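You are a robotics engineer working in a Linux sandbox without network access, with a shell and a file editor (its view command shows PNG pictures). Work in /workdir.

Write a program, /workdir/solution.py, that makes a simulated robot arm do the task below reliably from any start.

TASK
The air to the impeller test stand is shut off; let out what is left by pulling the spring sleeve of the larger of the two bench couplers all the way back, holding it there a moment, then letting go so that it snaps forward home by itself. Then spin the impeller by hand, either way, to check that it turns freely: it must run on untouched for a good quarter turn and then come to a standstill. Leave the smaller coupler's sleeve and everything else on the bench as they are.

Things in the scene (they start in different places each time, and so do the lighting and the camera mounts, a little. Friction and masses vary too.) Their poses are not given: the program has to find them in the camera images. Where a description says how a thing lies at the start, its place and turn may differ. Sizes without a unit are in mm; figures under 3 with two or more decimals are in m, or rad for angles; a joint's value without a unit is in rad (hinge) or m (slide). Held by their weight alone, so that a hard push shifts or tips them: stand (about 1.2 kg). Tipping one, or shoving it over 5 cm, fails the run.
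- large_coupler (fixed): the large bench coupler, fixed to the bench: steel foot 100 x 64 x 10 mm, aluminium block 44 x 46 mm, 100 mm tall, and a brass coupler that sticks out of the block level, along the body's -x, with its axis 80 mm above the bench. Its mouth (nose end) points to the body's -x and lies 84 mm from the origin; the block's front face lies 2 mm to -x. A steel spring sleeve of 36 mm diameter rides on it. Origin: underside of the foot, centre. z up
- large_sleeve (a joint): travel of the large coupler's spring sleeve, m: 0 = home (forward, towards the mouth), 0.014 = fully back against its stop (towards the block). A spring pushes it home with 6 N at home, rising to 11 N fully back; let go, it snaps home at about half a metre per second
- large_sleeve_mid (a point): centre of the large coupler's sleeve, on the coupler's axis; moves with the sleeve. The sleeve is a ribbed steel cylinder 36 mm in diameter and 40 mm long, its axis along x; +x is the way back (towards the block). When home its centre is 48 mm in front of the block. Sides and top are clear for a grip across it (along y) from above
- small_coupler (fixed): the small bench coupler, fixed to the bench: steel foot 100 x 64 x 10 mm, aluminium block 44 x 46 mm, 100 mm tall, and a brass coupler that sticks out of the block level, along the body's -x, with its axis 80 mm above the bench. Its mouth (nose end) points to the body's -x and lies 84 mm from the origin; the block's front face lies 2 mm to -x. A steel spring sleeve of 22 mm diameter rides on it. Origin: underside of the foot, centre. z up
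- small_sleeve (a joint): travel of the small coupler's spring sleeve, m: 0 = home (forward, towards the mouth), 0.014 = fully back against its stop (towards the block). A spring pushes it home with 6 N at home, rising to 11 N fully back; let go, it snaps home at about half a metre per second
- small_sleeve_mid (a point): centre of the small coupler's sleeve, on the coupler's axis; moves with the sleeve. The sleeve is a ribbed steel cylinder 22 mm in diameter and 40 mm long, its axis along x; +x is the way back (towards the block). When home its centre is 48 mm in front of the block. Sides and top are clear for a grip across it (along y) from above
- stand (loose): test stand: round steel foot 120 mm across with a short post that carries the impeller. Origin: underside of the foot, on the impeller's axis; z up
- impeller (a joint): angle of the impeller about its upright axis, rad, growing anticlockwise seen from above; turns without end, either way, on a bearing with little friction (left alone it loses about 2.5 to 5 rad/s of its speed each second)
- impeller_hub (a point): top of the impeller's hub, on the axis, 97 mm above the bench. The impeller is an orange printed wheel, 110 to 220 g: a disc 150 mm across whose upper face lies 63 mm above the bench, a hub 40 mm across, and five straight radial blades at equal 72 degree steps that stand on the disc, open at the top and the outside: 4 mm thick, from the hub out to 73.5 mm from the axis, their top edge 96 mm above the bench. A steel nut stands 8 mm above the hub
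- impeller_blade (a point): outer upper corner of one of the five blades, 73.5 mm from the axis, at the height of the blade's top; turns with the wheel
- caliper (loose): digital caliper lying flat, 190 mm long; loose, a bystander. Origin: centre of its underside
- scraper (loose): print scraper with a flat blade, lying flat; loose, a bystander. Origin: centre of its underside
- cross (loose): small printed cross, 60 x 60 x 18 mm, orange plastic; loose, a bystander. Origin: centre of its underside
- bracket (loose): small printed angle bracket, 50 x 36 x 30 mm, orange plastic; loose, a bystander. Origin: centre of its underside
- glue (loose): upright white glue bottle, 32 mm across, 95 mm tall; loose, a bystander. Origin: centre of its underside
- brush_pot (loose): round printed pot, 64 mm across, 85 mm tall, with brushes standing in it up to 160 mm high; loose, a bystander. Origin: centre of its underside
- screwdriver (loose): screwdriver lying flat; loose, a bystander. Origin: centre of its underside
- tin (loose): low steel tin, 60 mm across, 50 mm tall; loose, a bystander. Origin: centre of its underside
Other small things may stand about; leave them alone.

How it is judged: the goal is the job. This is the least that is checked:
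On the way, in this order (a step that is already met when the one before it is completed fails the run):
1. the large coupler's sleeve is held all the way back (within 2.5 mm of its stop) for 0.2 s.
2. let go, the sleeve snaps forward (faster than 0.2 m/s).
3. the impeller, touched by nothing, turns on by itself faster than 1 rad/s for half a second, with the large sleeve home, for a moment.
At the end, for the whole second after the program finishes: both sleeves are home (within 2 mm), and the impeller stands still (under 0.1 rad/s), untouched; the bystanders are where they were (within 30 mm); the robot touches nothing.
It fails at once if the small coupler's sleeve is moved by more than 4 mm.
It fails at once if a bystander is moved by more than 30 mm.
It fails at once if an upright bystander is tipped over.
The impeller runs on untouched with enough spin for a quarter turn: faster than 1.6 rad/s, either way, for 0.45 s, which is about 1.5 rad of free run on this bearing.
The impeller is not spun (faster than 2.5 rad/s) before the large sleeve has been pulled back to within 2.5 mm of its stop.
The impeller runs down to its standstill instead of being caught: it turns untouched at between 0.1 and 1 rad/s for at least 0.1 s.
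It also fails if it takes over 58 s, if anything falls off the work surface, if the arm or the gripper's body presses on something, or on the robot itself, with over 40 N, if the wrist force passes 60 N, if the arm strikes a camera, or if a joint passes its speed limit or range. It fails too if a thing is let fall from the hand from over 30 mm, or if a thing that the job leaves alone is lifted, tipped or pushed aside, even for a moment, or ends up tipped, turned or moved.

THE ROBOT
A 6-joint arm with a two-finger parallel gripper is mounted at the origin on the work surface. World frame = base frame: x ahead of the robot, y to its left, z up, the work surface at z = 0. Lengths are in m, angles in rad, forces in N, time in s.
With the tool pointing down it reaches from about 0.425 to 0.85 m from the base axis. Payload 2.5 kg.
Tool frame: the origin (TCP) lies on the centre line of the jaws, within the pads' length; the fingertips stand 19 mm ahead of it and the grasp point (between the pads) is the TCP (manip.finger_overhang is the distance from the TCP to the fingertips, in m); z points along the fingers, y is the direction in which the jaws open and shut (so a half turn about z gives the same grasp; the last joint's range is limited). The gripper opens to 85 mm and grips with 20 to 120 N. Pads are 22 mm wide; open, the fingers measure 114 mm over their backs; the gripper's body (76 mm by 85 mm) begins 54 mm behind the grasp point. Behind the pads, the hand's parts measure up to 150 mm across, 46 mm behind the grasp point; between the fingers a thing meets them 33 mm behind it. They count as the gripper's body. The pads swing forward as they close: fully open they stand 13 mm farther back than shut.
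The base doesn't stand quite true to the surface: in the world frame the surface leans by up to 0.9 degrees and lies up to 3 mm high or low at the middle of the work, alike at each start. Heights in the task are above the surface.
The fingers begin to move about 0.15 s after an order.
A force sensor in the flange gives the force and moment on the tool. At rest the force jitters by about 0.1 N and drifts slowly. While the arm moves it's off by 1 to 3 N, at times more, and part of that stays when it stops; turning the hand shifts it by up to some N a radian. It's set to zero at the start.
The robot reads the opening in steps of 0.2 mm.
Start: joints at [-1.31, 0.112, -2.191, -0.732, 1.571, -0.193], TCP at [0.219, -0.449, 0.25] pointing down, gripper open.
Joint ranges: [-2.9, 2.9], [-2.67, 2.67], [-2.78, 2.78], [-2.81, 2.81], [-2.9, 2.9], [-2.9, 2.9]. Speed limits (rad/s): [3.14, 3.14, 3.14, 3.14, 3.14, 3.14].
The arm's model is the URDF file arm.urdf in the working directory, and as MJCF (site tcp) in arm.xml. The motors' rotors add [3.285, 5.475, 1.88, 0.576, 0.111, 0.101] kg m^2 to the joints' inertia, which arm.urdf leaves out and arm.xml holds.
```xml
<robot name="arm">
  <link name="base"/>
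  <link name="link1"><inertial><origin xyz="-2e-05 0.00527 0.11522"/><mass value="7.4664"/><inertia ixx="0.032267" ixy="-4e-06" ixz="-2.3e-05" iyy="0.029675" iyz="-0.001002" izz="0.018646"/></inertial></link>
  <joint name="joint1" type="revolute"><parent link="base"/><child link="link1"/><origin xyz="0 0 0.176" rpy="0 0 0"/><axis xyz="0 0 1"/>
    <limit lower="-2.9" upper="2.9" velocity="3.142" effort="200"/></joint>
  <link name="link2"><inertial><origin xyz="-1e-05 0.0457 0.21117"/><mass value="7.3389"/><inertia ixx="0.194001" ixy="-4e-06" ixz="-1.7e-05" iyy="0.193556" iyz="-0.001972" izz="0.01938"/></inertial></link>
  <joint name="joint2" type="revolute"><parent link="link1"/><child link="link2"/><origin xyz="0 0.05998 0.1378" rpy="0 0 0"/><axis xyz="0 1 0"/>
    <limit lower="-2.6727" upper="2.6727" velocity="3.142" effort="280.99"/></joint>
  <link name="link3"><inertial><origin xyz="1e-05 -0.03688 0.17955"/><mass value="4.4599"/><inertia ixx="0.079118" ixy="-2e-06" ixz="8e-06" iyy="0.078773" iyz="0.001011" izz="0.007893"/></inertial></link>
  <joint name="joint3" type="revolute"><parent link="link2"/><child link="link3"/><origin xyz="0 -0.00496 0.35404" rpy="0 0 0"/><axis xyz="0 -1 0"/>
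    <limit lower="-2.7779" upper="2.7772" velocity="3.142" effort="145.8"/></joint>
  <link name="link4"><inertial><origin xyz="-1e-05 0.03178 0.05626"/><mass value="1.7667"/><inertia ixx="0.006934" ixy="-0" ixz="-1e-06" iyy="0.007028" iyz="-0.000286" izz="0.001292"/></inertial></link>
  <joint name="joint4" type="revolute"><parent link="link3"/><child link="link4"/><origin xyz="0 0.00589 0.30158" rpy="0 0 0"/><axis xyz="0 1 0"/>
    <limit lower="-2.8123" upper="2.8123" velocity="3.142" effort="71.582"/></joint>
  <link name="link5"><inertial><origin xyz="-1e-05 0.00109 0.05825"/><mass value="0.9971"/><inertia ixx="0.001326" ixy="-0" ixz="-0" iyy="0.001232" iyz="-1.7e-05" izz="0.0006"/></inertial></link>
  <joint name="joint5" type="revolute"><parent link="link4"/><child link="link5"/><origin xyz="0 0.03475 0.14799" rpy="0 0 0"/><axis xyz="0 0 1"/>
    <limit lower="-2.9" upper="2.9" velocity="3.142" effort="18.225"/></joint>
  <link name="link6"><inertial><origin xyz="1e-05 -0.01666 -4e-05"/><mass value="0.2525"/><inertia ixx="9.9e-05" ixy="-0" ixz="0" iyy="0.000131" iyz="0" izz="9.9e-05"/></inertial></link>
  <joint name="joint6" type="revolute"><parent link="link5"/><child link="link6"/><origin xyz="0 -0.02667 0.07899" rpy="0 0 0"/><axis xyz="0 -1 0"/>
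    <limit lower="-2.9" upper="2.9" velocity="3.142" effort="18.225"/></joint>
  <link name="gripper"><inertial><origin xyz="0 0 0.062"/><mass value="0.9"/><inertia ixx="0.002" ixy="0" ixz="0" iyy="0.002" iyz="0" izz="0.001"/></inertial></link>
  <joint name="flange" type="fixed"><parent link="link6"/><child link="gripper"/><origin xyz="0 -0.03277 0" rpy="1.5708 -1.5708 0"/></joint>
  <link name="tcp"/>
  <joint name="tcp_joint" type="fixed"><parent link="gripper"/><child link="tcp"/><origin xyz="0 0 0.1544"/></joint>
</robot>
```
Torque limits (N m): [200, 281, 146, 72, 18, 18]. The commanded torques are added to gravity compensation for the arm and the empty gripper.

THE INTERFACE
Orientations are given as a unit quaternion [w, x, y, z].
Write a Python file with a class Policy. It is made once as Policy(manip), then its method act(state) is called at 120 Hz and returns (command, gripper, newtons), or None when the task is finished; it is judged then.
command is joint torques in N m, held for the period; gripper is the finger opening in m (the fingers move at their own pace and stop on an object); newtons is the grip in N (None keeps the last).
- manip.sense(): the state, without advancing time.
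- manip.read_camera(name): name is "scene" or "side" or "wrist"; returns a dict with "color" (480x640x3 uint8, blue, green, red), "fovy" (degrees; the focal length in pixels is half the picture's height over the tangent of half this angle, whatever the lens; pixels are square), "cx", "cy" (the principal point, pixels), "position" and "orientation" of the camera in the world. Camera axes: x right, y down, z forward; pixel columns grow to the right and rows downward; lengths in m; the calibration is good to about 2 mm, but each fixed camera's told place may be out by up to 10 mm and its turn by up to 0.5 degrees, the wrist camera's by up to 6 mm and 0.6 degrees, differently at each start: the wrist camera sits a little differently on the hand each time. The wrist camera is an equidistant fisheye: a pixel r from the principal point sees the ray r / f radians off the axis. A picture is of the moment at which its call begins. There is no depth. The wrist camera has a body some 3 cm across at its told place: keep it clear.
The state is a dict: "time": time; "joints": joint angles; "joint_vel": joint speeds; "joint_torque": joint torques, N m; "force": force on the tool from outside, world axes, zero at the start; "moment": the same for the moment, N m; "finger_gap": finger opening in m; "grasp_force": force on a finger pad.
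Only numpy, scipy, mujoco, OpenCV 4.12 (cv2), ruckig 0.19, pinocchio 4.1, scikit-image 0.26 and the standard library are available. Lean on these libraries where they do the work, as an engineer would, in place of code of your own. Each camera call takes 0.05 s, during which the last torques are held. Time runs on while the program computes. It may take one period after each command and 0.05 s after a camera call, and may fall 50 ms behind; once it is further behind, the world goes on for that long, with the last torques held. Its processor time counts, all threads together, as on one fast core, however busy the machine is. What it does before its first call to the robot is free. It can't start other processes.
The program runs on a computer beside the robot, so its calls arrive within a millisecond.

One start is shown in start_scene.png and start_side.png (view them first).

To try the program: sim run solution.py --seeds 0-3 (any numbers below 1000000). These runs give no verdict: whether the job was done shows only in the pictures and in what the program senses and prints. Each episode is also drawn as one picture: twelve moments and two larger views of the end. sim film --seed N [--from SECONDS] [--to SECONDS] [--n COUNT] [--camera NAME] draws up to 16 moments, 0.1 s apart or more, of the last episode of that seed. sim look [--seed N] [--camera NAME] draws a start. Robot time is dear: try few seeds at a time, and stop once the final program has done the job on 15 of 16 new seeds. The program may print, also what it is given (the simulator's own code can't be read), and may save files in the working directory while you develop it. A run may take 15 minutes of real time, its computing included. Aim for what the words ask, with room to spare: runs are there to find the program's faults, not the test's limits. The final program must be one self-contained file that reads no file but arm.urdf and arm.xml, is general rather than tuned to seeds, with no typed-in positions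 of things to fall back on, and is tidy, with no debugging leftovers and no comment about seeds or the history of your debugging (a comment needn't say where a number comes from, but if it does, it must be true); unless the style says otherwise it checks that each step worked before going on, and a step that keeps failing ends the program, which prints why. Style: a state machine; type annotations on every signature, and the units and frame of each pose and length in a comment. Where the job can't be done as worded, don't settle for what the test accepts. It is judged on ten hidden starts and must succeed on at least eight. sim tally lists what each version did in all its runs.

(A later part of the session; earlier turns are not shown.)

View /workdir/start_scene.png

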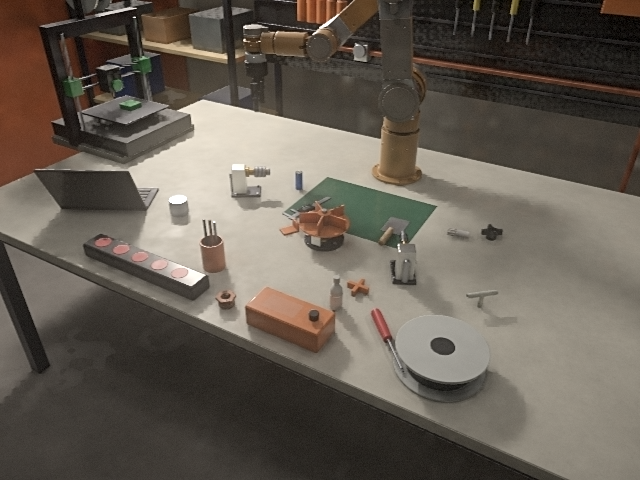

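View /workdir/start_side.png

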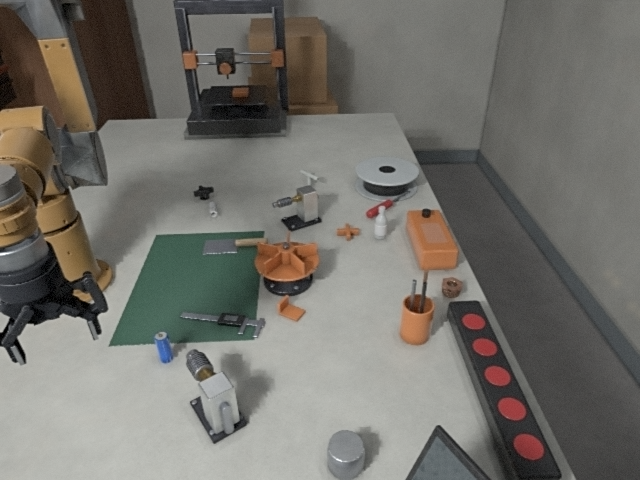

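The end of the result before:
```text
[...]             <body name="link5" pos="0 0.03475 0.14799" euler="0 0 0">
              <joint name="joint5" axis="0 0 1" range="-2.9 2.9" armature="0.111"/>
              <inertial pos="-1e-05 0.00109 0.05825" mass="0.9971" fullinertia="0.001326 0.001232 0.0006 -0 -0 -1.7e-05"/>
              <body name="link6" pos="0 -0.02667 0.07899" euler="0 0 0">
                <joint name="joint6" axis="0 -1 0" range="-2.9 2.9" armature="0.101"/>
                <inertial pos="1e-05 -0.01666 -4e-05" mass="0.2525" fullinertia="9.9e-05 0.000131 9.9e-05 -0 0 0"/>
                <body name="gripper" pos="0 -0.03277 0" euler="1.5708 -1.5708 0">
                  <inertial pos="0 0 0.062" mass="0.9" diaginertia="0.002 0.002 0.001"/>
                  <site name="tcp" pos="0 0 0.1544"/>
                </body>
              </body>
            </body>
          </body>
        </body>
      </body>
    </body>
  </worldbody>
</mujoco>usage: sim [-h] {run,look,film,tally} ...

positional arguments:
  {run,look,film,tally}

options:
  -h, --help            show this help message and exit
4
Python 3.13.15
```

```bash
cd /workdir; for c in run look film tally; do sim $c --help; done; sim look --seed 1; sim look --seed 2 --camera wrist; ls pics; sim tally
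```

```text
usage: sim run [-h] [--seeds SEEDS] [--film] program

positional arguments:
  program

options:
  -h, --help     show this help message and exit
  --seeds SEEDS
  --film
usage: sim look [-h] [--seed SEED] [--camera CAMERA]

options:
  -h, --help       show this help message and exit
  --seed SEED
  --camera CAMERA
usage: sim film [-h] [--seed SEED] [--from START] [--to STOP] [--n N]
                [--camera CAMERA]

options:
  -h, --help       show this help message and exit
  --seed SEED
  --from START
  --to STOP
  --n N
  --camera CAMERA
usage: sim tally [-h] [program]

positional arguments:
  program

options:
  -h, --help  show this help message and exit
picture: /workdir/pics/look_1.png
picture: /workdir/pics/look_2.png
look_1.png
look_2.png
no runs yet
```

View /workdir/pics/look_1.png

View /workdir/pics/look_2.png

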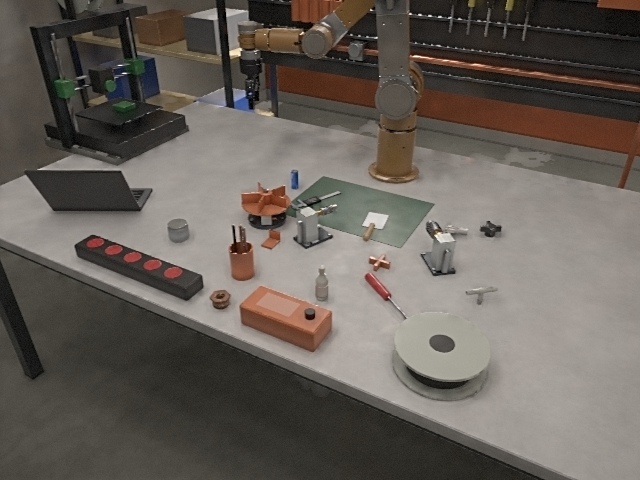

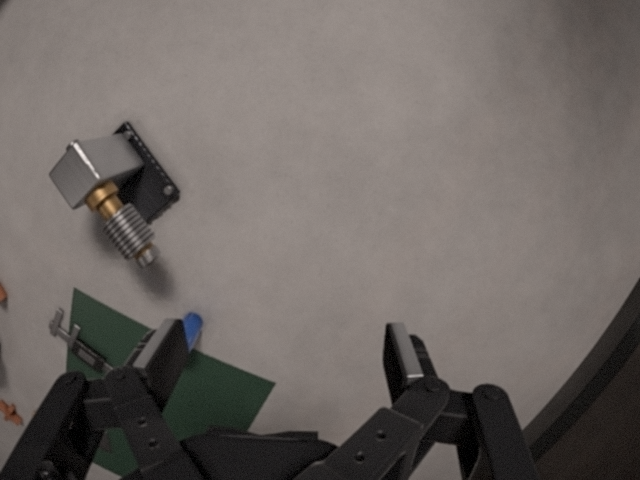

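```bash
cd /workdir; for s in 2 3 4 5 6 7 8 9 10; do sim look --seed $s --camera side >/dev/null; cp pics/look_$s.png /tmp/side_$s.png; sim look --seed $s >/dev/null; cp pics/look_$s.png /tmp/scene_$s.png; done
python3 -c "
import cv2,numpy as np
for c in ['side','scene']:
    im=[cv2.imread(f'/tmp/{c}_{s}.png') for s in range(2,11)]
    cv2.imwrite(f'/tmp/{c}_all.png',np.vstack([np.hstack(im[i:i+3]) for i in (0,3,6)]))
"
```

View /tmp/side_all.png

View /tmp/scene_all.png

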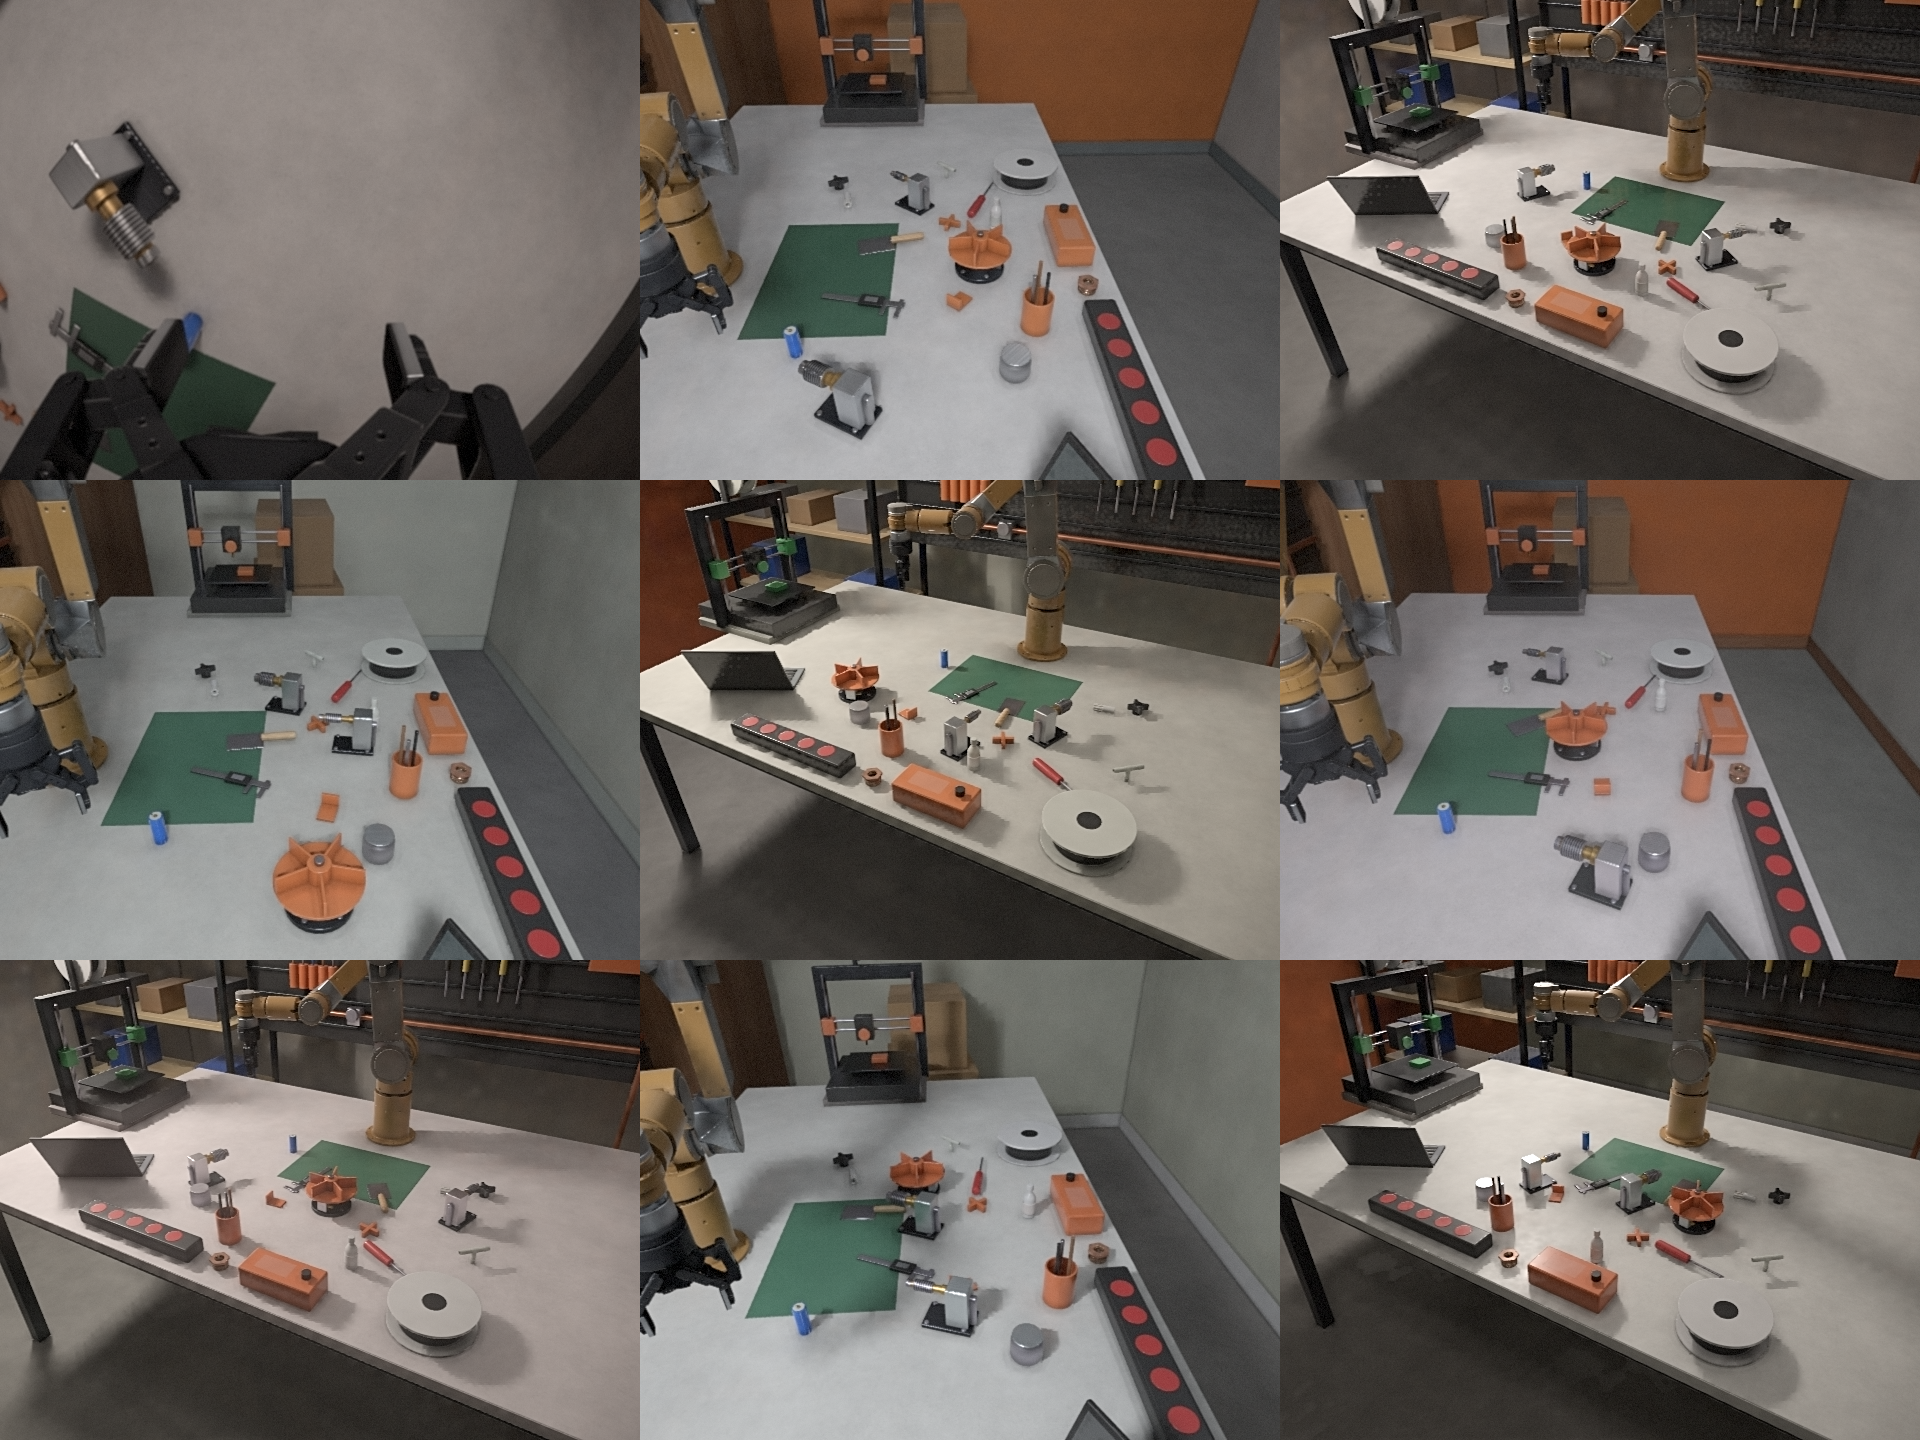

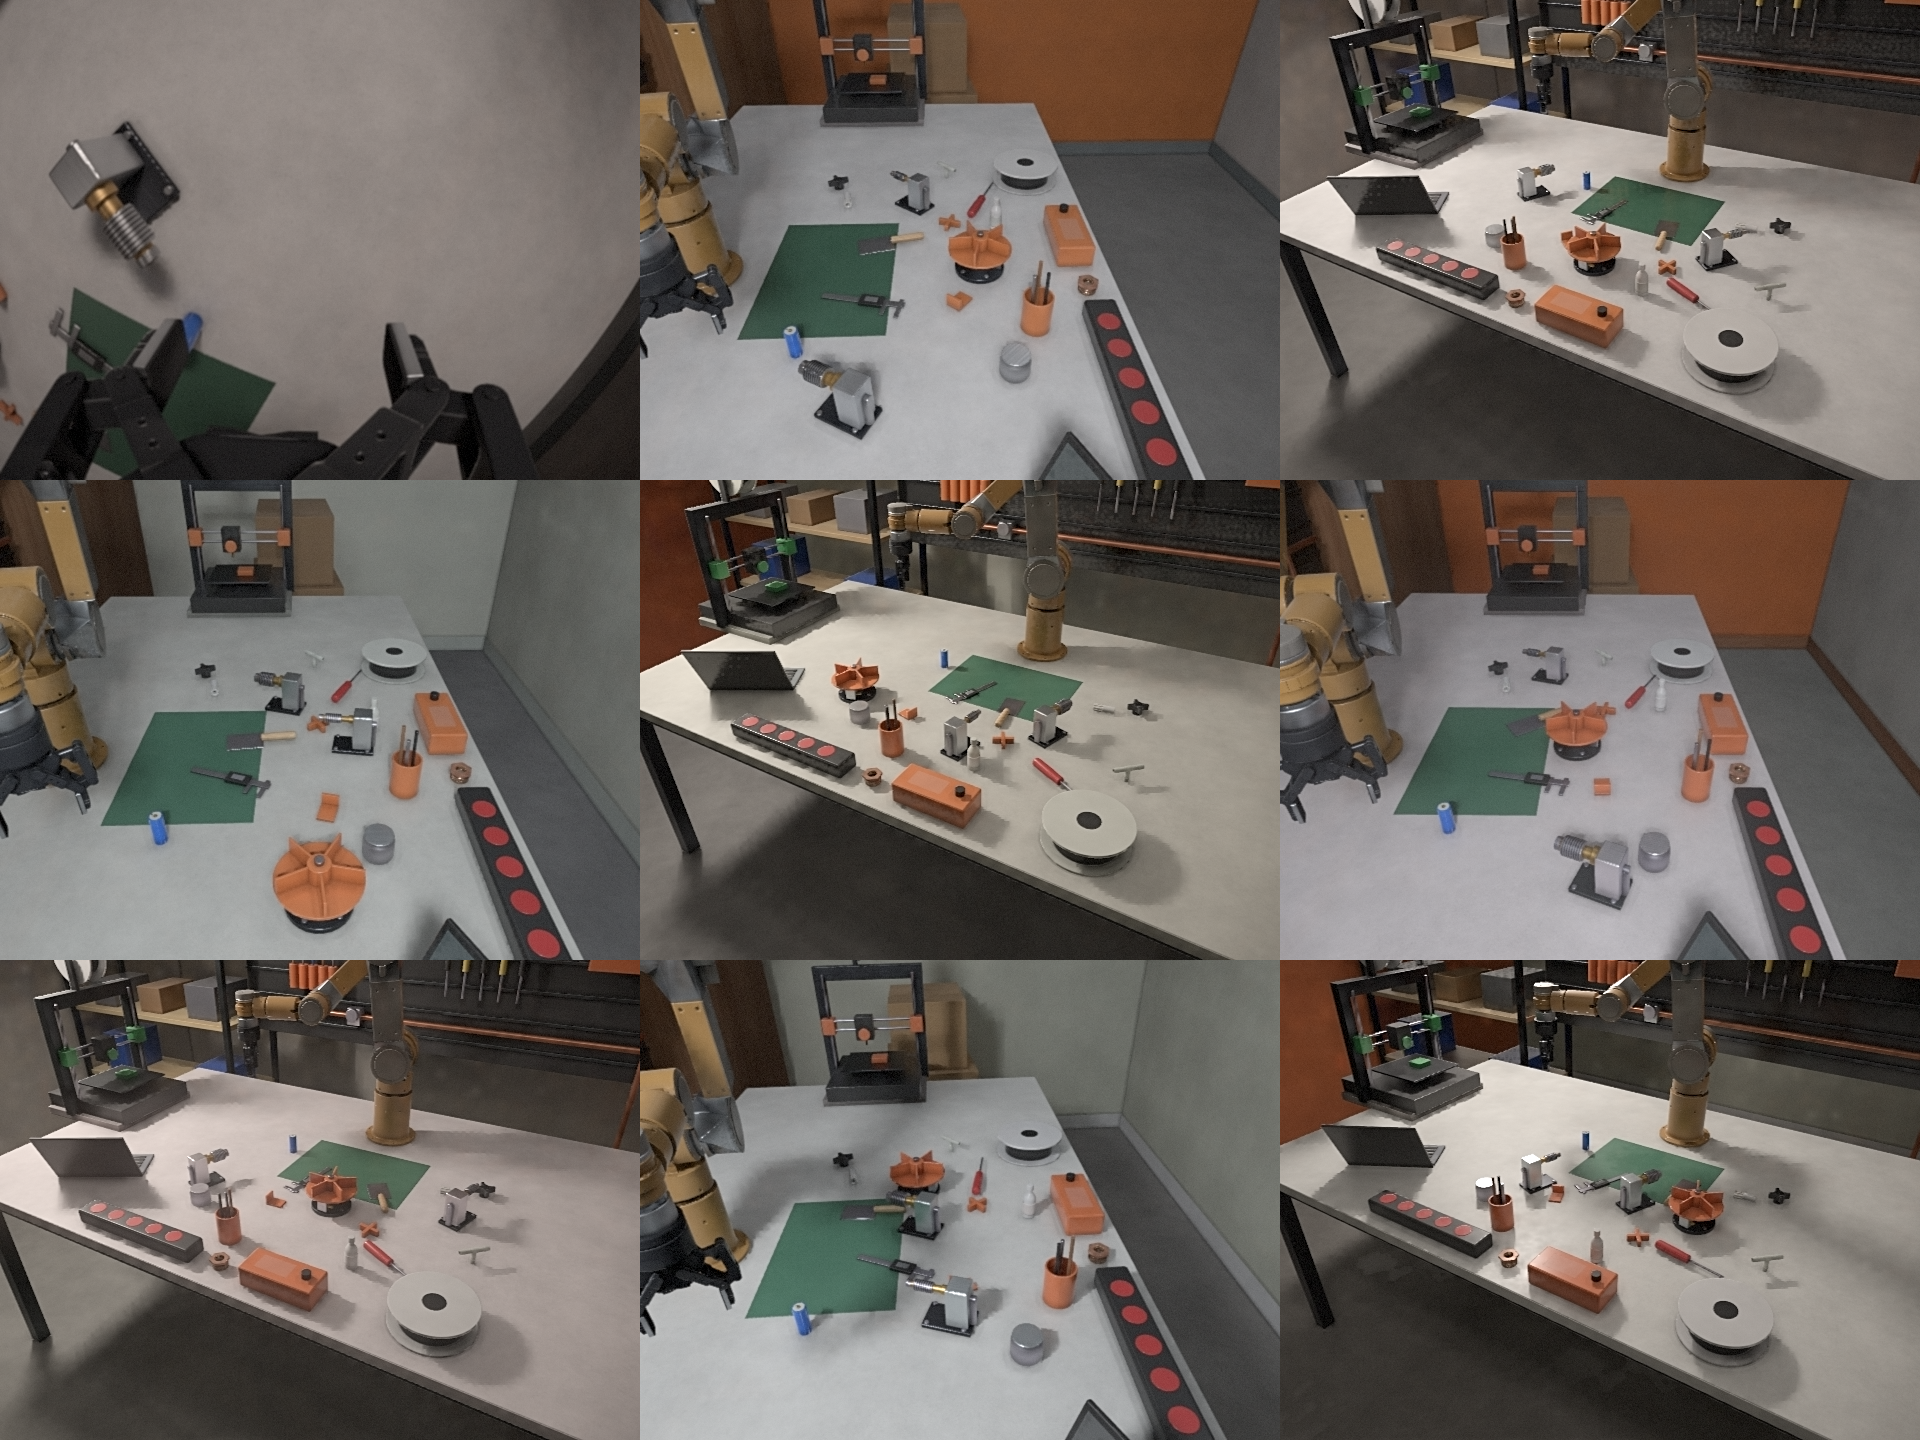

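```bash
mkdir -p /workdir/dev/data; cd /workdir; cat > dev/capture.py <<'EOF'
import numpy as np, mujoco, pickle, time, os
from scipy.spatial.transform import Rotation as Rot
DT=1/120
class Arm:
    def __init__(s):
        s.m=mujoco.MjModel.from_xml_path('arm.xml'); s.m.opt.gravity[:]=0; s.d=mujoco.MjData(s.m)
    def fk(s,q):
        s.d.qpos[:]=q; mujoco.mj_kinematics(s.m,s.d); mujoco.mj_comPos(s.m,s.d)
        J=np.zeros((6,6)); mujoco.mj_jacSite(s.m,s.d,J[:3],J[3:],0)
        return s.d.site_xpos[0].copy(), s.d.site_xmat[0].reshape(3,3).copy(), J
    def ik(s,p,R,q):
        q=q.copy()
        for _ in range(100):
            pp,RR,J=s.fk(q); e=np.r_[p-pp,Rot.from_matrix(R@RR.T).as_rotvec()]
            if np.linalg.norm(e)<1e-6: break
            dq=np.linalg.solve(J.T@J+1e-6*np.eye(6),J.T@e); q+=dq*min(1,0.3/abs(dq).max())
        return q
    def dyn(s,q,v):
        s.d.qpos[:]=q; s.d.qvel[:]=v; mujoco.mj_forward(s.m,s.d)
        M=np.zeros((6,6)); mujoco.mj_fullM(s.m,M,s.d.qM) if hasattr(s.d,'qM') else mujoco.mj_fullM(s.m,s.d,M)
        return M,s.d.qfrc_bias.copy()
def down(yaw):
    return Rot.from_euler('z',yaw).as_matrix()@np.diag([1,-1,-1.])
class Policy:
    def __init__(s,manip):
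        s.manip=manip; s.arm=Arm(); s.g=s.run(); s.log=[]; s.shots=[]; s.ref=None; s.I=np.zeros(6); s.gap=0.085
    def shot(s,name,tag):
        st=s.manip.sense(); c=s.manip.read_camera(name); c=dict(c); c['name']=name; c['tag']=tag; c['q']=np.array(st['joints']); s.shots.append(c)
    def move(s,q1,T):
        q0=s.ref[0].copy(); t0=s.t
        while s.t<t0+T+0.35:
            u=min(1,(s.t-t0)/T); d=q1-q0
            s.ref=(q0+d*(10*u**3-15*u**4+6*u**5),d*(30*u**2-60*u**3+30*u**4)/T,d*(60*u-180*u**2+120*u**3)/T**2)
            yield
    def run(s):
        q0=s.ref[0].copy(); p,R,_=s.arm.fk(q0); print(p,R,s.manip.finger_overhang)
        for n in ('scene','side','wrist'):
            s.shot(n,'start'); yield
            c=s.shots[-1]; print(n,{k:v for k,v in c.items() if k!='color'})
        Rc=Rot.from_quat(np.array(c['orientation']),scalar_first=True).as_matrix()
        print('cam in tool',R.T@(c['position']-p),R.T@Rc)
        yaw0=np.arctan2(R[1,0],R[0,0])-np.arctan2(p[1],p[0]); print('yaw rel',yaw0)
        yaw0=round(yaw0/(np.pi/2))*np.pi/2
        for az in (-0.7,-0.35,0,0.35,0.7):
            q=s.arm.ik(np.array([0.5*np.cos(az),0.5*np.sin(az),0.27]),down(az+yaw0),s.ref[0]); print(q)
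            yield from s.move(q,1.0)
            s.shot('wrist','survey'); yield
        s.gap=0
        yield from s.move(q,0.8)
        s.shot('wrist','closed'); yield
        n=len(os.listdir('dev/data'))
        pickle.dump((s.shots,s.log),open(f'dev/data/cap_{int(time.time()*1000)}.pkl','wb'))
    def act(s,st):
        s.t=st['time']; q=np.array(st['joints']); v=np.array(st['joint_vel'])
        if s.ref is None: s.ref=(q.copy(),np.zeros(6),np.zeros(6))
        try: next(s.g)
        except StopIteration: return None
        M,b=s.arm.dyn(q,v); e=s.ref[0]-q; w=22
        s.I+=e*DT
        tau=M@(s.ref[2]+w*w*e+1.8*w*(s.ref[1]-v)+w*w*4*s.I)+b
        s.log.append(np.r_[s.t,q,v,s.ref[0],s.ref[1],s.ref[2],tau,st['joint_torque'],st['force'],st['finger_gap']])
        return tau,s.gap,40
EOF
python3 -c "import mujoco; print(mujoco.__version__, mujoco.mj_fullM.__doc__)"; time sim run dev/capture.py --seeds 0; ls dev/data pics
```

```text
3.10.0 mj_fullM(m: mujoco._structs.MjModel, d: mujoco._structs.MjData, dst: typing.Annotated[numpy.typing.NDArray[numpy.float64], "[m, n]", "flags.writeable", "flags.c_contiguous"]) -> None

Convert sparse inertia matrix into full (i.e. dense) matrix.

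seed 0: stopped at 0.05 s: the program stopped with an error, or used up its computing time (0.05 s)
  peaks (forces smoothed over 0.04 s; joint_speed as a share of its limit): {'wrist_N': 0.07, 'joint_speed': 0.0}
  printed:
    Traceback (most recent call last):
      File "/workdir/dev/capture.py", line 58, in act
        M,b=s.arm.dyn(q,v); e=s.ref[0]-q; w=22
            ~~~~~~~~~^^^^^
      File "/workdir/dev/capture.py", line 20, in dyn
        M=np.zeros((6,6)); mujoco.mj_fullM(s.m,M,s.d.qM) if hasattr(s.d,'qM') else mujoco.mj_fullM(s.m,s.d,M)
                           ~~~~~~~~~~~~~~~^^^^^^^^^^^^^^
    TypeError: mj_fullM(): incompatible function arguments. The following argument types are supported:
        1. (m: mujoco._structs.MjModel, d: mujoco._structs.MjData, dst: typing.Annotated[numpy.typing.NDArray[numpy.float64], "[m, n]", "flags.writeable", "flags.c_contiguous"]) -> None
    
    Invoked with: <mujoco._structs.MjModel object at 0x7fdba2da8ab0>, array([[0., 0., 0., 0., 0., 0.],
           [0., 0., 0., 0., 0., 0.],
           [0., 0., 0., 0., 0., 0.],
           [0., 0., 0., 0., 0., 0.],
           [0., 0., 0., 0., 0., 0.],
           [0., 0., 0., 0., 0., 0.]]), array([ 4.30706530e+00,  7.18600944e+00, -2.26075957e-01,  2.89344873e+00,
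           -5.79365594e-01, -9.68966049e-02,  7.07576652e-01, -2.83141896e-01,
            2.61066535e-01,  1.23133346e-02,  1.27447157e-01,  1.32480473e-06,
           -2.84550602e-06,  3.08243559e-06,  5.81034815e-02,  1.02131000e-01,
            4.55946938e-07, -2.82318657e-08,  1.77982722e-07,  8.51572763e-08,
           -1.12580424e-03])
    [ 0.21807103 -0.44509143  0.24358649] [[ 0.43840944 -0.89876482 -0.00435511]
     [-0.89862152 -0.4384189   0.01637768]
     [-0.01662905 -0.00326654 -0.99985639]] 0.019
1 run
dev/data:

pics:
look_1.png
look_10.png
look_11.png
look_12.png
look_13.png
look_14.png
look_15.png
look_16.png
look_17.png
look_18.png
look_19.png
look_2.png
look_20.png
look_3.png
look_4.png
look_5.png
look_6.png
look_7.png
look_8.png
look_9.png

real	0m1.275s
user	0m0.018s
sys	0m0.004s
```

```bash
cd /workdir; sed -i "s/mujoco.mj_fullM(s.m,M,s.d.qM) if hasattr(s.d,'qM') else //" dev/capture.py; python3 -c "
import sys; sys.path.insert(0,'dev')
from capture import *
a=Arm(); print(a.fk(np.array([-1.31, 0.112, -2.191, -0.732, 1.571, -0.193]))[:2]); a.dyn(np.zeros(6),np.zeros(6))"; time sim run dev/capture.py --seeds 0; ls dev/data
```

```text
(array([ 0.21901858, -0.44951846,  0.25012627]), array([[ 4.38377475e-01, -8.98790948e-01,  1.47570287e-04],
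       [-8.98790946e-01, -4.38377432e-01,  2.50913373e-04],
       [-1.60827185e-04, -2.42629608e-04, -9.99999958e-01]]))
seed 0: ran (9.72 s)
  peaks (forces smoothed over 0.04 s; joint_speed as a share of its limit): {'wrist_N': 1.4, 'joint_speed': 0.25}
  printed:
    [ 0.21807103 -0.44509143  0.24358649] [[ 0.43840944 -0.89876482 -0.00435511]
     [-0.89862152 -0.4384189   0.01637768]
     [-0.01662905 -0.00326654 -0.99985639]] 0.019
    scene {'fovy': 48.48728126811124, 'cx': 324.84589767585027, 'cy': 235.43440399344306, 'position': array([1.66313823, 0.63848543, 0.89604968]), 'orientation': array([-0.24176169,  0.43865793,  0.7648903 , -0.40505967]), 'name': 'scene', 'tag': 'start', 'q': array([-1.30945483,  0.11628121, -2.19836184, -0.72689979,  1.57081711,
           -0.19253089])}
    side {'fovy': 52.46297816557112, 'cx': 324.2426600997511, 'cy': 238.4399764037872, 'position': array([ 0.58077705, -0.93847117,  0.69296692]), 'orientation': array([-0.4814176 ,  0.87636149, -0.01060307,  0.01073386]), 'name': 'side', 'tag': 'start', 'q': array([-1.30947172,  0.11631513, -2.19843732, -0.72689658,  1.57083158,
           -0.19249835])}
    wrist {'fovy': 65.70646984690485, 'cx': 318.75875210080943, 'cy': 241.13931442416873, 'position': array([ 0.24110363, -0.5294908 ,  0.36678711]), 'orientation': array([-0.03702809, -0.22111231,  0.95966071,  0.16967494]), 'name': 'wrist', 'tag': 'start', 'q': array([-1.30943411,  0.11626676, -2.19835938, -0.72693605,  1.57082261,
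           -0.19249534])}
    cam in tool [ 0.08389209  0.01589896 -0.12466549] [[-1.61943174e-03 -9.45244799e-01 -3.26358158e-01]
     [ 9.99998425e-01 -1.29378449e-03 -1.21488042e-03]
     [ 7.26122278e-04 -3.26359611e-01  9.45245406e-01]]
    yaw rel -0.0016769252008410618
    [-0.89250638  0.06841815 -2.15512898 -0.6527515   1.57079272 -0.19251005]
    [-0.54250638  0.06841815 -2.15512898 -0.6527515   1.57079272 -0.19251005]
    [-0.19250638  0.06841815 -2.15512898 -0.6527515   1.57079272 -0.19251005]
    [ 0.15749362  0.06841815 -2.15512898 -0.6527515   1.57079272 -0.19251005]
    [ 0.50749362  0.06841815 -2.15512898 -0.6527515   1.57079272 -0.19251005]
seed 0 drawn, picture: /workdir/pics/film_2_0.png
1 run
cap_1799218517424.pkl

real	0m7.786s
user	0m0.016s
sys	0m0.005s
```

```bash
cd /workdir; cat > dev/show.py <<'EOF'
import pickle,sys,cv2,numpy as np
shots,log=pickle.load(open(sys.argv[1],'rb'))[:2]
im=[s['color'] for s in shots]
while len(im)%3: im.append(np.zeros_like(im[0]))
cv2.imwrite('/tmp/v.png',np.vstack([np.hstack(im[i:i+3]) for i in range(0,len(im),3)]))
EOF
python3 dev/show.py dev/data/cap_*.pkl; python3 -c "import matplotlib; print(matplotlib.__version__)"
python3 -c "
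import pickle,glob,numpy as np
np.set_printoptions(precision=4,suppress=True,linewidth=200)
s,l=pickle.load(open(glob.glob('dev/data/cap*')[0],'rb')); l=np.array(l)
for r in l[:400:8]: print(round(r[0],3),(r[13:19]-r[1:7])*1000,r[7:13].round(3),r[31:37].round(1),r[43:46].round(1))
print(l[-150::5,[0,-1]])
"
```

View /tmp/v.png

```text
0.0 [0. 0. 0. 0. 0. 0.] [ 0.    -0.    -0.001 -0.    -0.001 -0.   ] [-0.1  0.   0.1  0.   0.   0. ] [0. 0. 0.]
0.217 [ 0.2726 -0.0484  0.0683  0.0479  0.0081 -0.0265] [ 0.009  0.001 -0.001 -0.    -0.    -0.   ] [ 6.5 -2.2  0.6  0.1  0.1 -0. ] [-0.3 -0.   0.1]
0.283 [ 1.4314 -0.614   0.3767  0.8438  0.3358 -0.0315] [ 0.113 -0.002 -0.001 -0.     0.     0.   ] [12.4 -8.1  2.5  0.7  0.2 -0. ] [-1.2 -1.9 -0. ]
0.35 [ 1.3044 -1.3636  1.4887  2.7703  0.3529 -0.0232] [ 0.265 -0.026  0.018  0.007 -0.    -0.   ] [13.6 -9.9  3.7  1.8  0.2 -0. ] [-1.7  0.9  0.2]
0.417 [ 0.9913 -1.1752  1.4722  4.6417  0.3736 -0.0567] [ 0.424 -0.051  0.045  0.065  0.    -0.   ] [13.8 -8.3  2.8  2.1  0.2 -0. ] [-2.8 -0.9 -0.4]
0.483 [ 0.6565 -0.9341  1.2899  4.5512  0.2913 -0.022 ] [ 0.57  -0.069  0.063  0.11  -0.     0.001] [12.6 -7.9  2.7  2.   0.2 -0. ] [-1.3 -0.8 -0.3]
0.55 [ 0.4487 -0.6993  1.0696  3.6315  0.2045 -0.0282] [ 0.686 -0.082  0.076  0.136 -0.    -0.   ] [10.4 -7.6  2.5  1.9  0.2 -0. ] [-2.  -0.  -1.9]
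0.617 [ 0.3511 -0.426   0.7379  2.7093  0.1007 -0.0098] [ 0.758 -0.09   0.083  0.148 -0.     0.   ] [ 7.4 -6.6  2.2  1.8  0.1 -0. ] [-2.8  0.  -0.8]
0.683 [ 0.2653 -0.2484  0.5795  1.8815 -0.0287 -0.0031] [ 0.777 -0.09   0.084  0.15  -0.    -0.   ] [ 4.1 -5.9  2.2  1.7  0.1 -0. ] [-3.7  0.6 -0. ]
0.75 [ 0.2043 -0.1141  0.3819  1.2431 -0.1911 -0.0155] [ 0.744 -0.086  0.08   0.14  -0.    -0.001] [ 0.4 -4.8  1.9  1.7  0.  -0. ] [-3.6 -0.8  0.8]
0.817 [ 0.1807 -0.0585  0.2466  0.7627 -0.2578  0.0159] [ 0.658 -0.075  0.071  0.123  0.     0.   ] [-2.6 -4.2  1.8  1.6 -0.  -0. ] [-3.5  0.4  0.6]
0.883 [ 0.1206 -0.009   0.1443  0.4022 -0.3727 -0.0025] [ 0.532 -0.061  0.057  0.099  0.     0.   ] [-5.1 -3.3  1.8  1.5 -0.1 -0. ] [-3.  -0.1 -0.6]
0.95 [ 0.0978 -0.0121  0.0812  0.1685 -0.4068 -0.    ] [ 0.38  -0.043  0.041  0.071  0.    -0.   ] [-6.5 -3.   1.8  1.5 -0.1 -0. ] [-2.7 -0.1 -0.6]
1.017 [ 0.0739 -0.061   0.0159 -0.0017 -0.3734 -0.0139] [ 0.224 -0.024  0.024  0.041 -0.     0.   ] [-6.3 -3.4  1.9  1.4 -0.1 -0. ] [-1.8  0.8 -0.4]
1.083 [ 0.0721 -0.0992 -0.0183 -0.1462 -0.3172  0.0047] [ 0.089 -0.01   0.011  0.016 -0.     0.   ] [-4.  -3.8  1.9  1.5 -0.1 -0. ] [-2.9  0.8 -0.1]
1.15 [ 0.1209 -0.134  -0.0503 -0.2025 -0.1596 -0.0286] [ 0.012 -0.003  0.001  0.002 -0.     0.   ] [ 0.8 -4.9  2.2  1.5 -0.  -0. ] [-3.   0.1 -0.7]
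1.217 [ 0.0507 -0.1328 -0.0811 -0.2332  0.0148  0.0019] [ 0.006 -0.001 -0.     0.001 -0.    -0.   ] [ 2.9 -5.9  2.4  1.5  0.  -0. ] [-3.2 -0.2 -0.7]
1.283 [-0.4548  0.042  -0.1347 -0.2249 -0.0629 -0.0207] [ 0.002 -0.001  0.     0.     0.    -0.   ] [ 2.3 -5.2  2.3  1.6  0.  -0. ] [-3.1 -0.4 -0.2]
1.35 [-0.4123  0.0475 -0.1228 -0.2149 -0.0171 -0.0023] [-0. -0. -0. -0.  0. -0.] [ 2.6 -5.4  2.3  1.5  0.  -0. ] [-3.1 -0.7 -0.2]
1.417 [-0.4493  0.0349 -0.1271 -0.2205 -0.0378  0.0045] [-0.  0.  0.  0.  0.  0.] [ 2.3 -5.5  2.2  1.5  0.  -0. ] [-3.3 -0.2 -0.2]
1.483 [-0.4286  0.0549 -0.145  -0.225  -0.028  -0.0222] [ 0.     0.    -0.    -0.    -0.001  0.   ] [ 2.  -5.4  2.2  1.5  0.  -0. ] [-3.4 -0.4 -0.1]
1.6 [-0.4235  0.0261 -0.1086 -0.2116 -0.0032 -0.021 ] [ 0.    -0.    -0.    -0.001 -0.     0.   ] [ 3.8 -5.4  2.2  1.5  0.  -0. ] [-3.3 -0.1 -0.5]
1.667 [ 0.2392 -0.0161 -0.1635 -0.2018  0.2013 -0.0371] [ 0.059  0.     0.     0.    -0.    -0.   ] [ 9.3 -6.   1.9  1.5  0.1 -0. ] [-3.5 -0.7 -0.5]
1.733 [ 0.3309 -0.033  -0.181  -0.2107  0.2395 -0.0203] [ 0.173  0.     0.001  0.001 -0.001 -0.   ] [11.3 -6.2  1.7  1.5  0.2 -0. ] [-3.5 -0.5 -0.7]
1.8 [ 0.22   -0.0506 -0.1953 -0.2027  0.2559  0.004 ] [ 0.303  0.001 -0.     0.    -0.     0.   ] [12.1 -6.4  1.7  1.5  0.2 -0. ] [-4.6 -1.1 -0.6]
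1.867 [ 0.1345 -0.0388 -0.1957 -0.1998  0.2439 -0.0318] [ 0.432 -0.     0.    -0.    -0.    -0.   ] [11.5 -6.2  1.6  1.5  0.2 -0. ] [-3.9 -1.  -0.5]
1.933 [ 0.0681 -0.0491 -0.2159 -0.1877  0.1883 -0.0213] [ 0.54   0.     0.    -0.001 -0.     0.   ] [10.  -6.3  1.4  1.5  0.2 -0. ] [-3.2 -0.8  0.3]
2.0 [ 0.0762 -0.0472 -0.2073 -0.1946  0.0881 -0.0036] [0.617 0.001 0.    0.    0.001 0.   ] [ 7.7 -6.4  1.4  1.5  0.1 -0. ] [-4.5 -1.1 -0.3]
2.067 [ 0.1208 -0.0173 -0.213  -0.1905 -0.0102 -0.0066] [ 0.65   0.    -0.001  0.    -0.     0.   ] [ 5.1 -6.1  1.4  1.4  0.1 -0. ] [-4.2 -1.7 -1.1]
2.133 [ 0.0828  0.0404 -0.1735 -0.1914 -0.1076 -0.009 ] [ 0.64   0.    -0.     0.    -0.001  0.001] [ 1.8 -5.7  1.4  1.4  0.  -0. ] [-4.7 -0.1  0.2]
2.2 [ 0.0842  0.0391 -0.1503 -0.2245 -0.2199 -0.0221] [ 0.584  0.    -0.     0.     0.    -0.   ] [-0.9 -5.5  1.5  1.4 -0.  -0. ] [-6.2 -0.3 -0.2]
2.267 [ 0.0991  0.08   -0.1332 -0.226  -0.2709  0.0114] [ 0.489 -0.    -0.    -0.    -0.     0.   ] [-3.1 -5.   1.5  1.4 -0.1 -0. ] [-5.2  0.4  0.5]
2.333 [ 0.044   0.1026 -0.0868 -0.2297 -0.3316 -0.0134] [ 0.368 -0.     0.    -0.     0.    -0.   ] [-4.7 -4.7  1.6  1.4 -0.1 -0. ] [-4.5  1.2 -0.5]
2.4 [ 0.0589  0.1144 -0.1025 -0.2327 -0.3384  0.0023] [ 0.236  0.    -0.    -0.    -0.     0.   ] [-5.1 -4.6  1.7  1.3 -0.1 -0. ] [-5.2  0.2 -1. ]
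2.467 [ 0.0447  0.1093 -0.0727 -0.2224 -0.2883  0.0048] [ 0.113 -0.    -0.    -0.     0.    -0.   ] [-3.9 -4.5  1.6  1.3 -0.1 -0. ] [-5.1  0.  -0.2]
2.533 [ 0.0569  0.0878 -0.1006 -0.2205 -0.1879 -0.0246] [ 0.027  0.     0.    -0.    -0.001 -0.   ] [-0.8 -4.7  1.5  1.3 -0.  -0. ] [-6.1 -1.  -0.1]
2.6 [ 0.1359  0.0193 -0.1301 -0.2317  0.0077 -0.0217] [ 0.005  0.    -0.     0.     0.     0.   ] [ 3.1 -5.1  1.4  1.3  0.  -0. ] [-5.5 -1.4 -0.3]
2.667 [-0.2999  0.046  -0.0962 -0.2209 -0.0565 -0.0304] [ 0.004 -0.    -0.     0.     0.001  0.001] [ 2.4 -4.9  1.4  1.3  0.  -0. ] [-5.4 -1.2 -0.4]
2.733 [-0.3517  0.0185 -0.1322 -0.2111 -0.0248 -0.0163] [-0.  0.  0. -0. -0. -0.] [ 2.7 -5.1  1.3  1.3  0.  -0. ] [-5.5 -1.3 -0.6]
2.8 [-0.3503  0.0139 -0.1392 -0.2087 -0.0399  0.0113] [-0. -0. -0.  0.  0. -0.] [ 2.5 -5.   1.3  1.3  0.  -0. ] [-5.2 -1.3 -0.5]
2.867 [-0.3587  0.0497 -0.1135 -0.1865 -0.0226 -0.0172] [ 0.  0. -0. -0.  0. -0.] [ 2.2 -5.   1.2  1.3  0.  -0. ] [-5.6 -1.4 -0.4]
2.933 [-0.3739  0.0329 -0.1437 -0.2256 -0.0413 -0.0176] [-0.  0.  0. -0.  0. -0.] [ 2.1 -4.9  1.1  1.2  0.  -0. ] [-5.3 -1.4 -0.6]
3.05 [ 0.0043  0.0007 -0.1728 -0.2087  0.1154  0.0015] [ 0.028  0.     0.     0.    -0.    -0.   ] [ 7.6 -5.3  0.9  1.2  0.1 -0. ] [-5.3 -2.1 -0.4]
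3.117 [ 0.3676 -0.0662 -0.1808 -0.185   0.2195 -0.0181] [ 0.127  0.     0.     0.    -0.    -0.   ] [10.8 -5.7  0.8  1.2  0.1 -0. ] [-5.5 -2.3 -0.8]
3.183 [ 0.2216 -0.054  -0.1742 -0.1727  0.2898 -0.0188] [ 0.253  0.    -0.     0.     0.     0.   ] [11.9 -5.8  0.8  1.2  0.2 -0. ] [-6.2 -3.  -0.6]
3.25 [ 0.1352 -0.0863 -0.2009 -0.1923  0.2504 -0.0132] [ 0.385  0.     0.     0.     0.    -0.   ] [11.8 -6.   0.6  1.2  0.2 -0. ] [-5.9 -2.8  0.3]
3.317 [ 0.118  -0.0597 -0.2473 -0.1999  0.2248 -0.0238] [ 0.503  0.    -0.     0.    -0.     0.   ] [10.8 -6.   0.5  1.2  0.2 -0. ] [-5.4 -4.  -0.2]
3.383 [ 0.0713 -0.0529 -0.242  -0.1959  0.1073 -0.0282] [ 0.593  0.001  0.     0.     0.    -0.   ] [ 8.7 -6.1  0.4  1.2  0.1 -0. ] [-6.3 -2.4 -0.9]
3.45 [ 0.1182 -0.0432 -0.2047 -0.2072  0.0279 -0.0128] [ 0.643  0.    -0.    -0.    -0.     0.   ] [ 6.1 -5.8  0.4  1.2  0.1 -0. ] [-6.8 -2.1  1.1]
3.517 [ 0.1142  0.0129 -0.2009 -0.1811 -0.0836 -0.0163] [ 0.648 -0.    -0.     0.001 -0.     0.   ] [ 3.3 -5.4  0.4  1.2  0.  -0. ] [-5.9 -1.4 -1.3]
[[7.075  0.0849]
 [7.1167 0.0849]
 [7.1583 0.0849]
 [7.25   0.0849]
 [7.2917 0.0849]
 [7.3333 0.0849]
 [7.375  0.0845]
 [7.4167 0.0795]
 [7.4583 0.0739]
 [7.5    0.0681]
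 [7.5417 0.0621]
 [7.5833 0.0562]
 [7.625  0.0498]
 [7.6667 0.0434]
 [7.7083 0.0369]
 [7.75   0.0303]
 [7.7917 0.0237]
 [7.8333 0.017 ]
 [7.875  0.0106]
 [7.9167 0.0042]
 [7.9583 0.0004]
 [8.     0.    ]
 [8.0417 0.    ]
 [8.0833 0.    ]
 [8.125  0.    ]
 [8.1667 0.    ]
 [8.2083 0.    ]
 [8.25   0.    ]
 [8.2917 0.    ]
 [8.3333 0.    ]]
Traceback (most recent call last):
  File "<string>", line 1, in <module>
    import matplotlib; print(matplotlib.__version__)
    ^^^^^^^^^^^^^^^^^
ModuleNotFoundError: No module named 'matplotlib'
```

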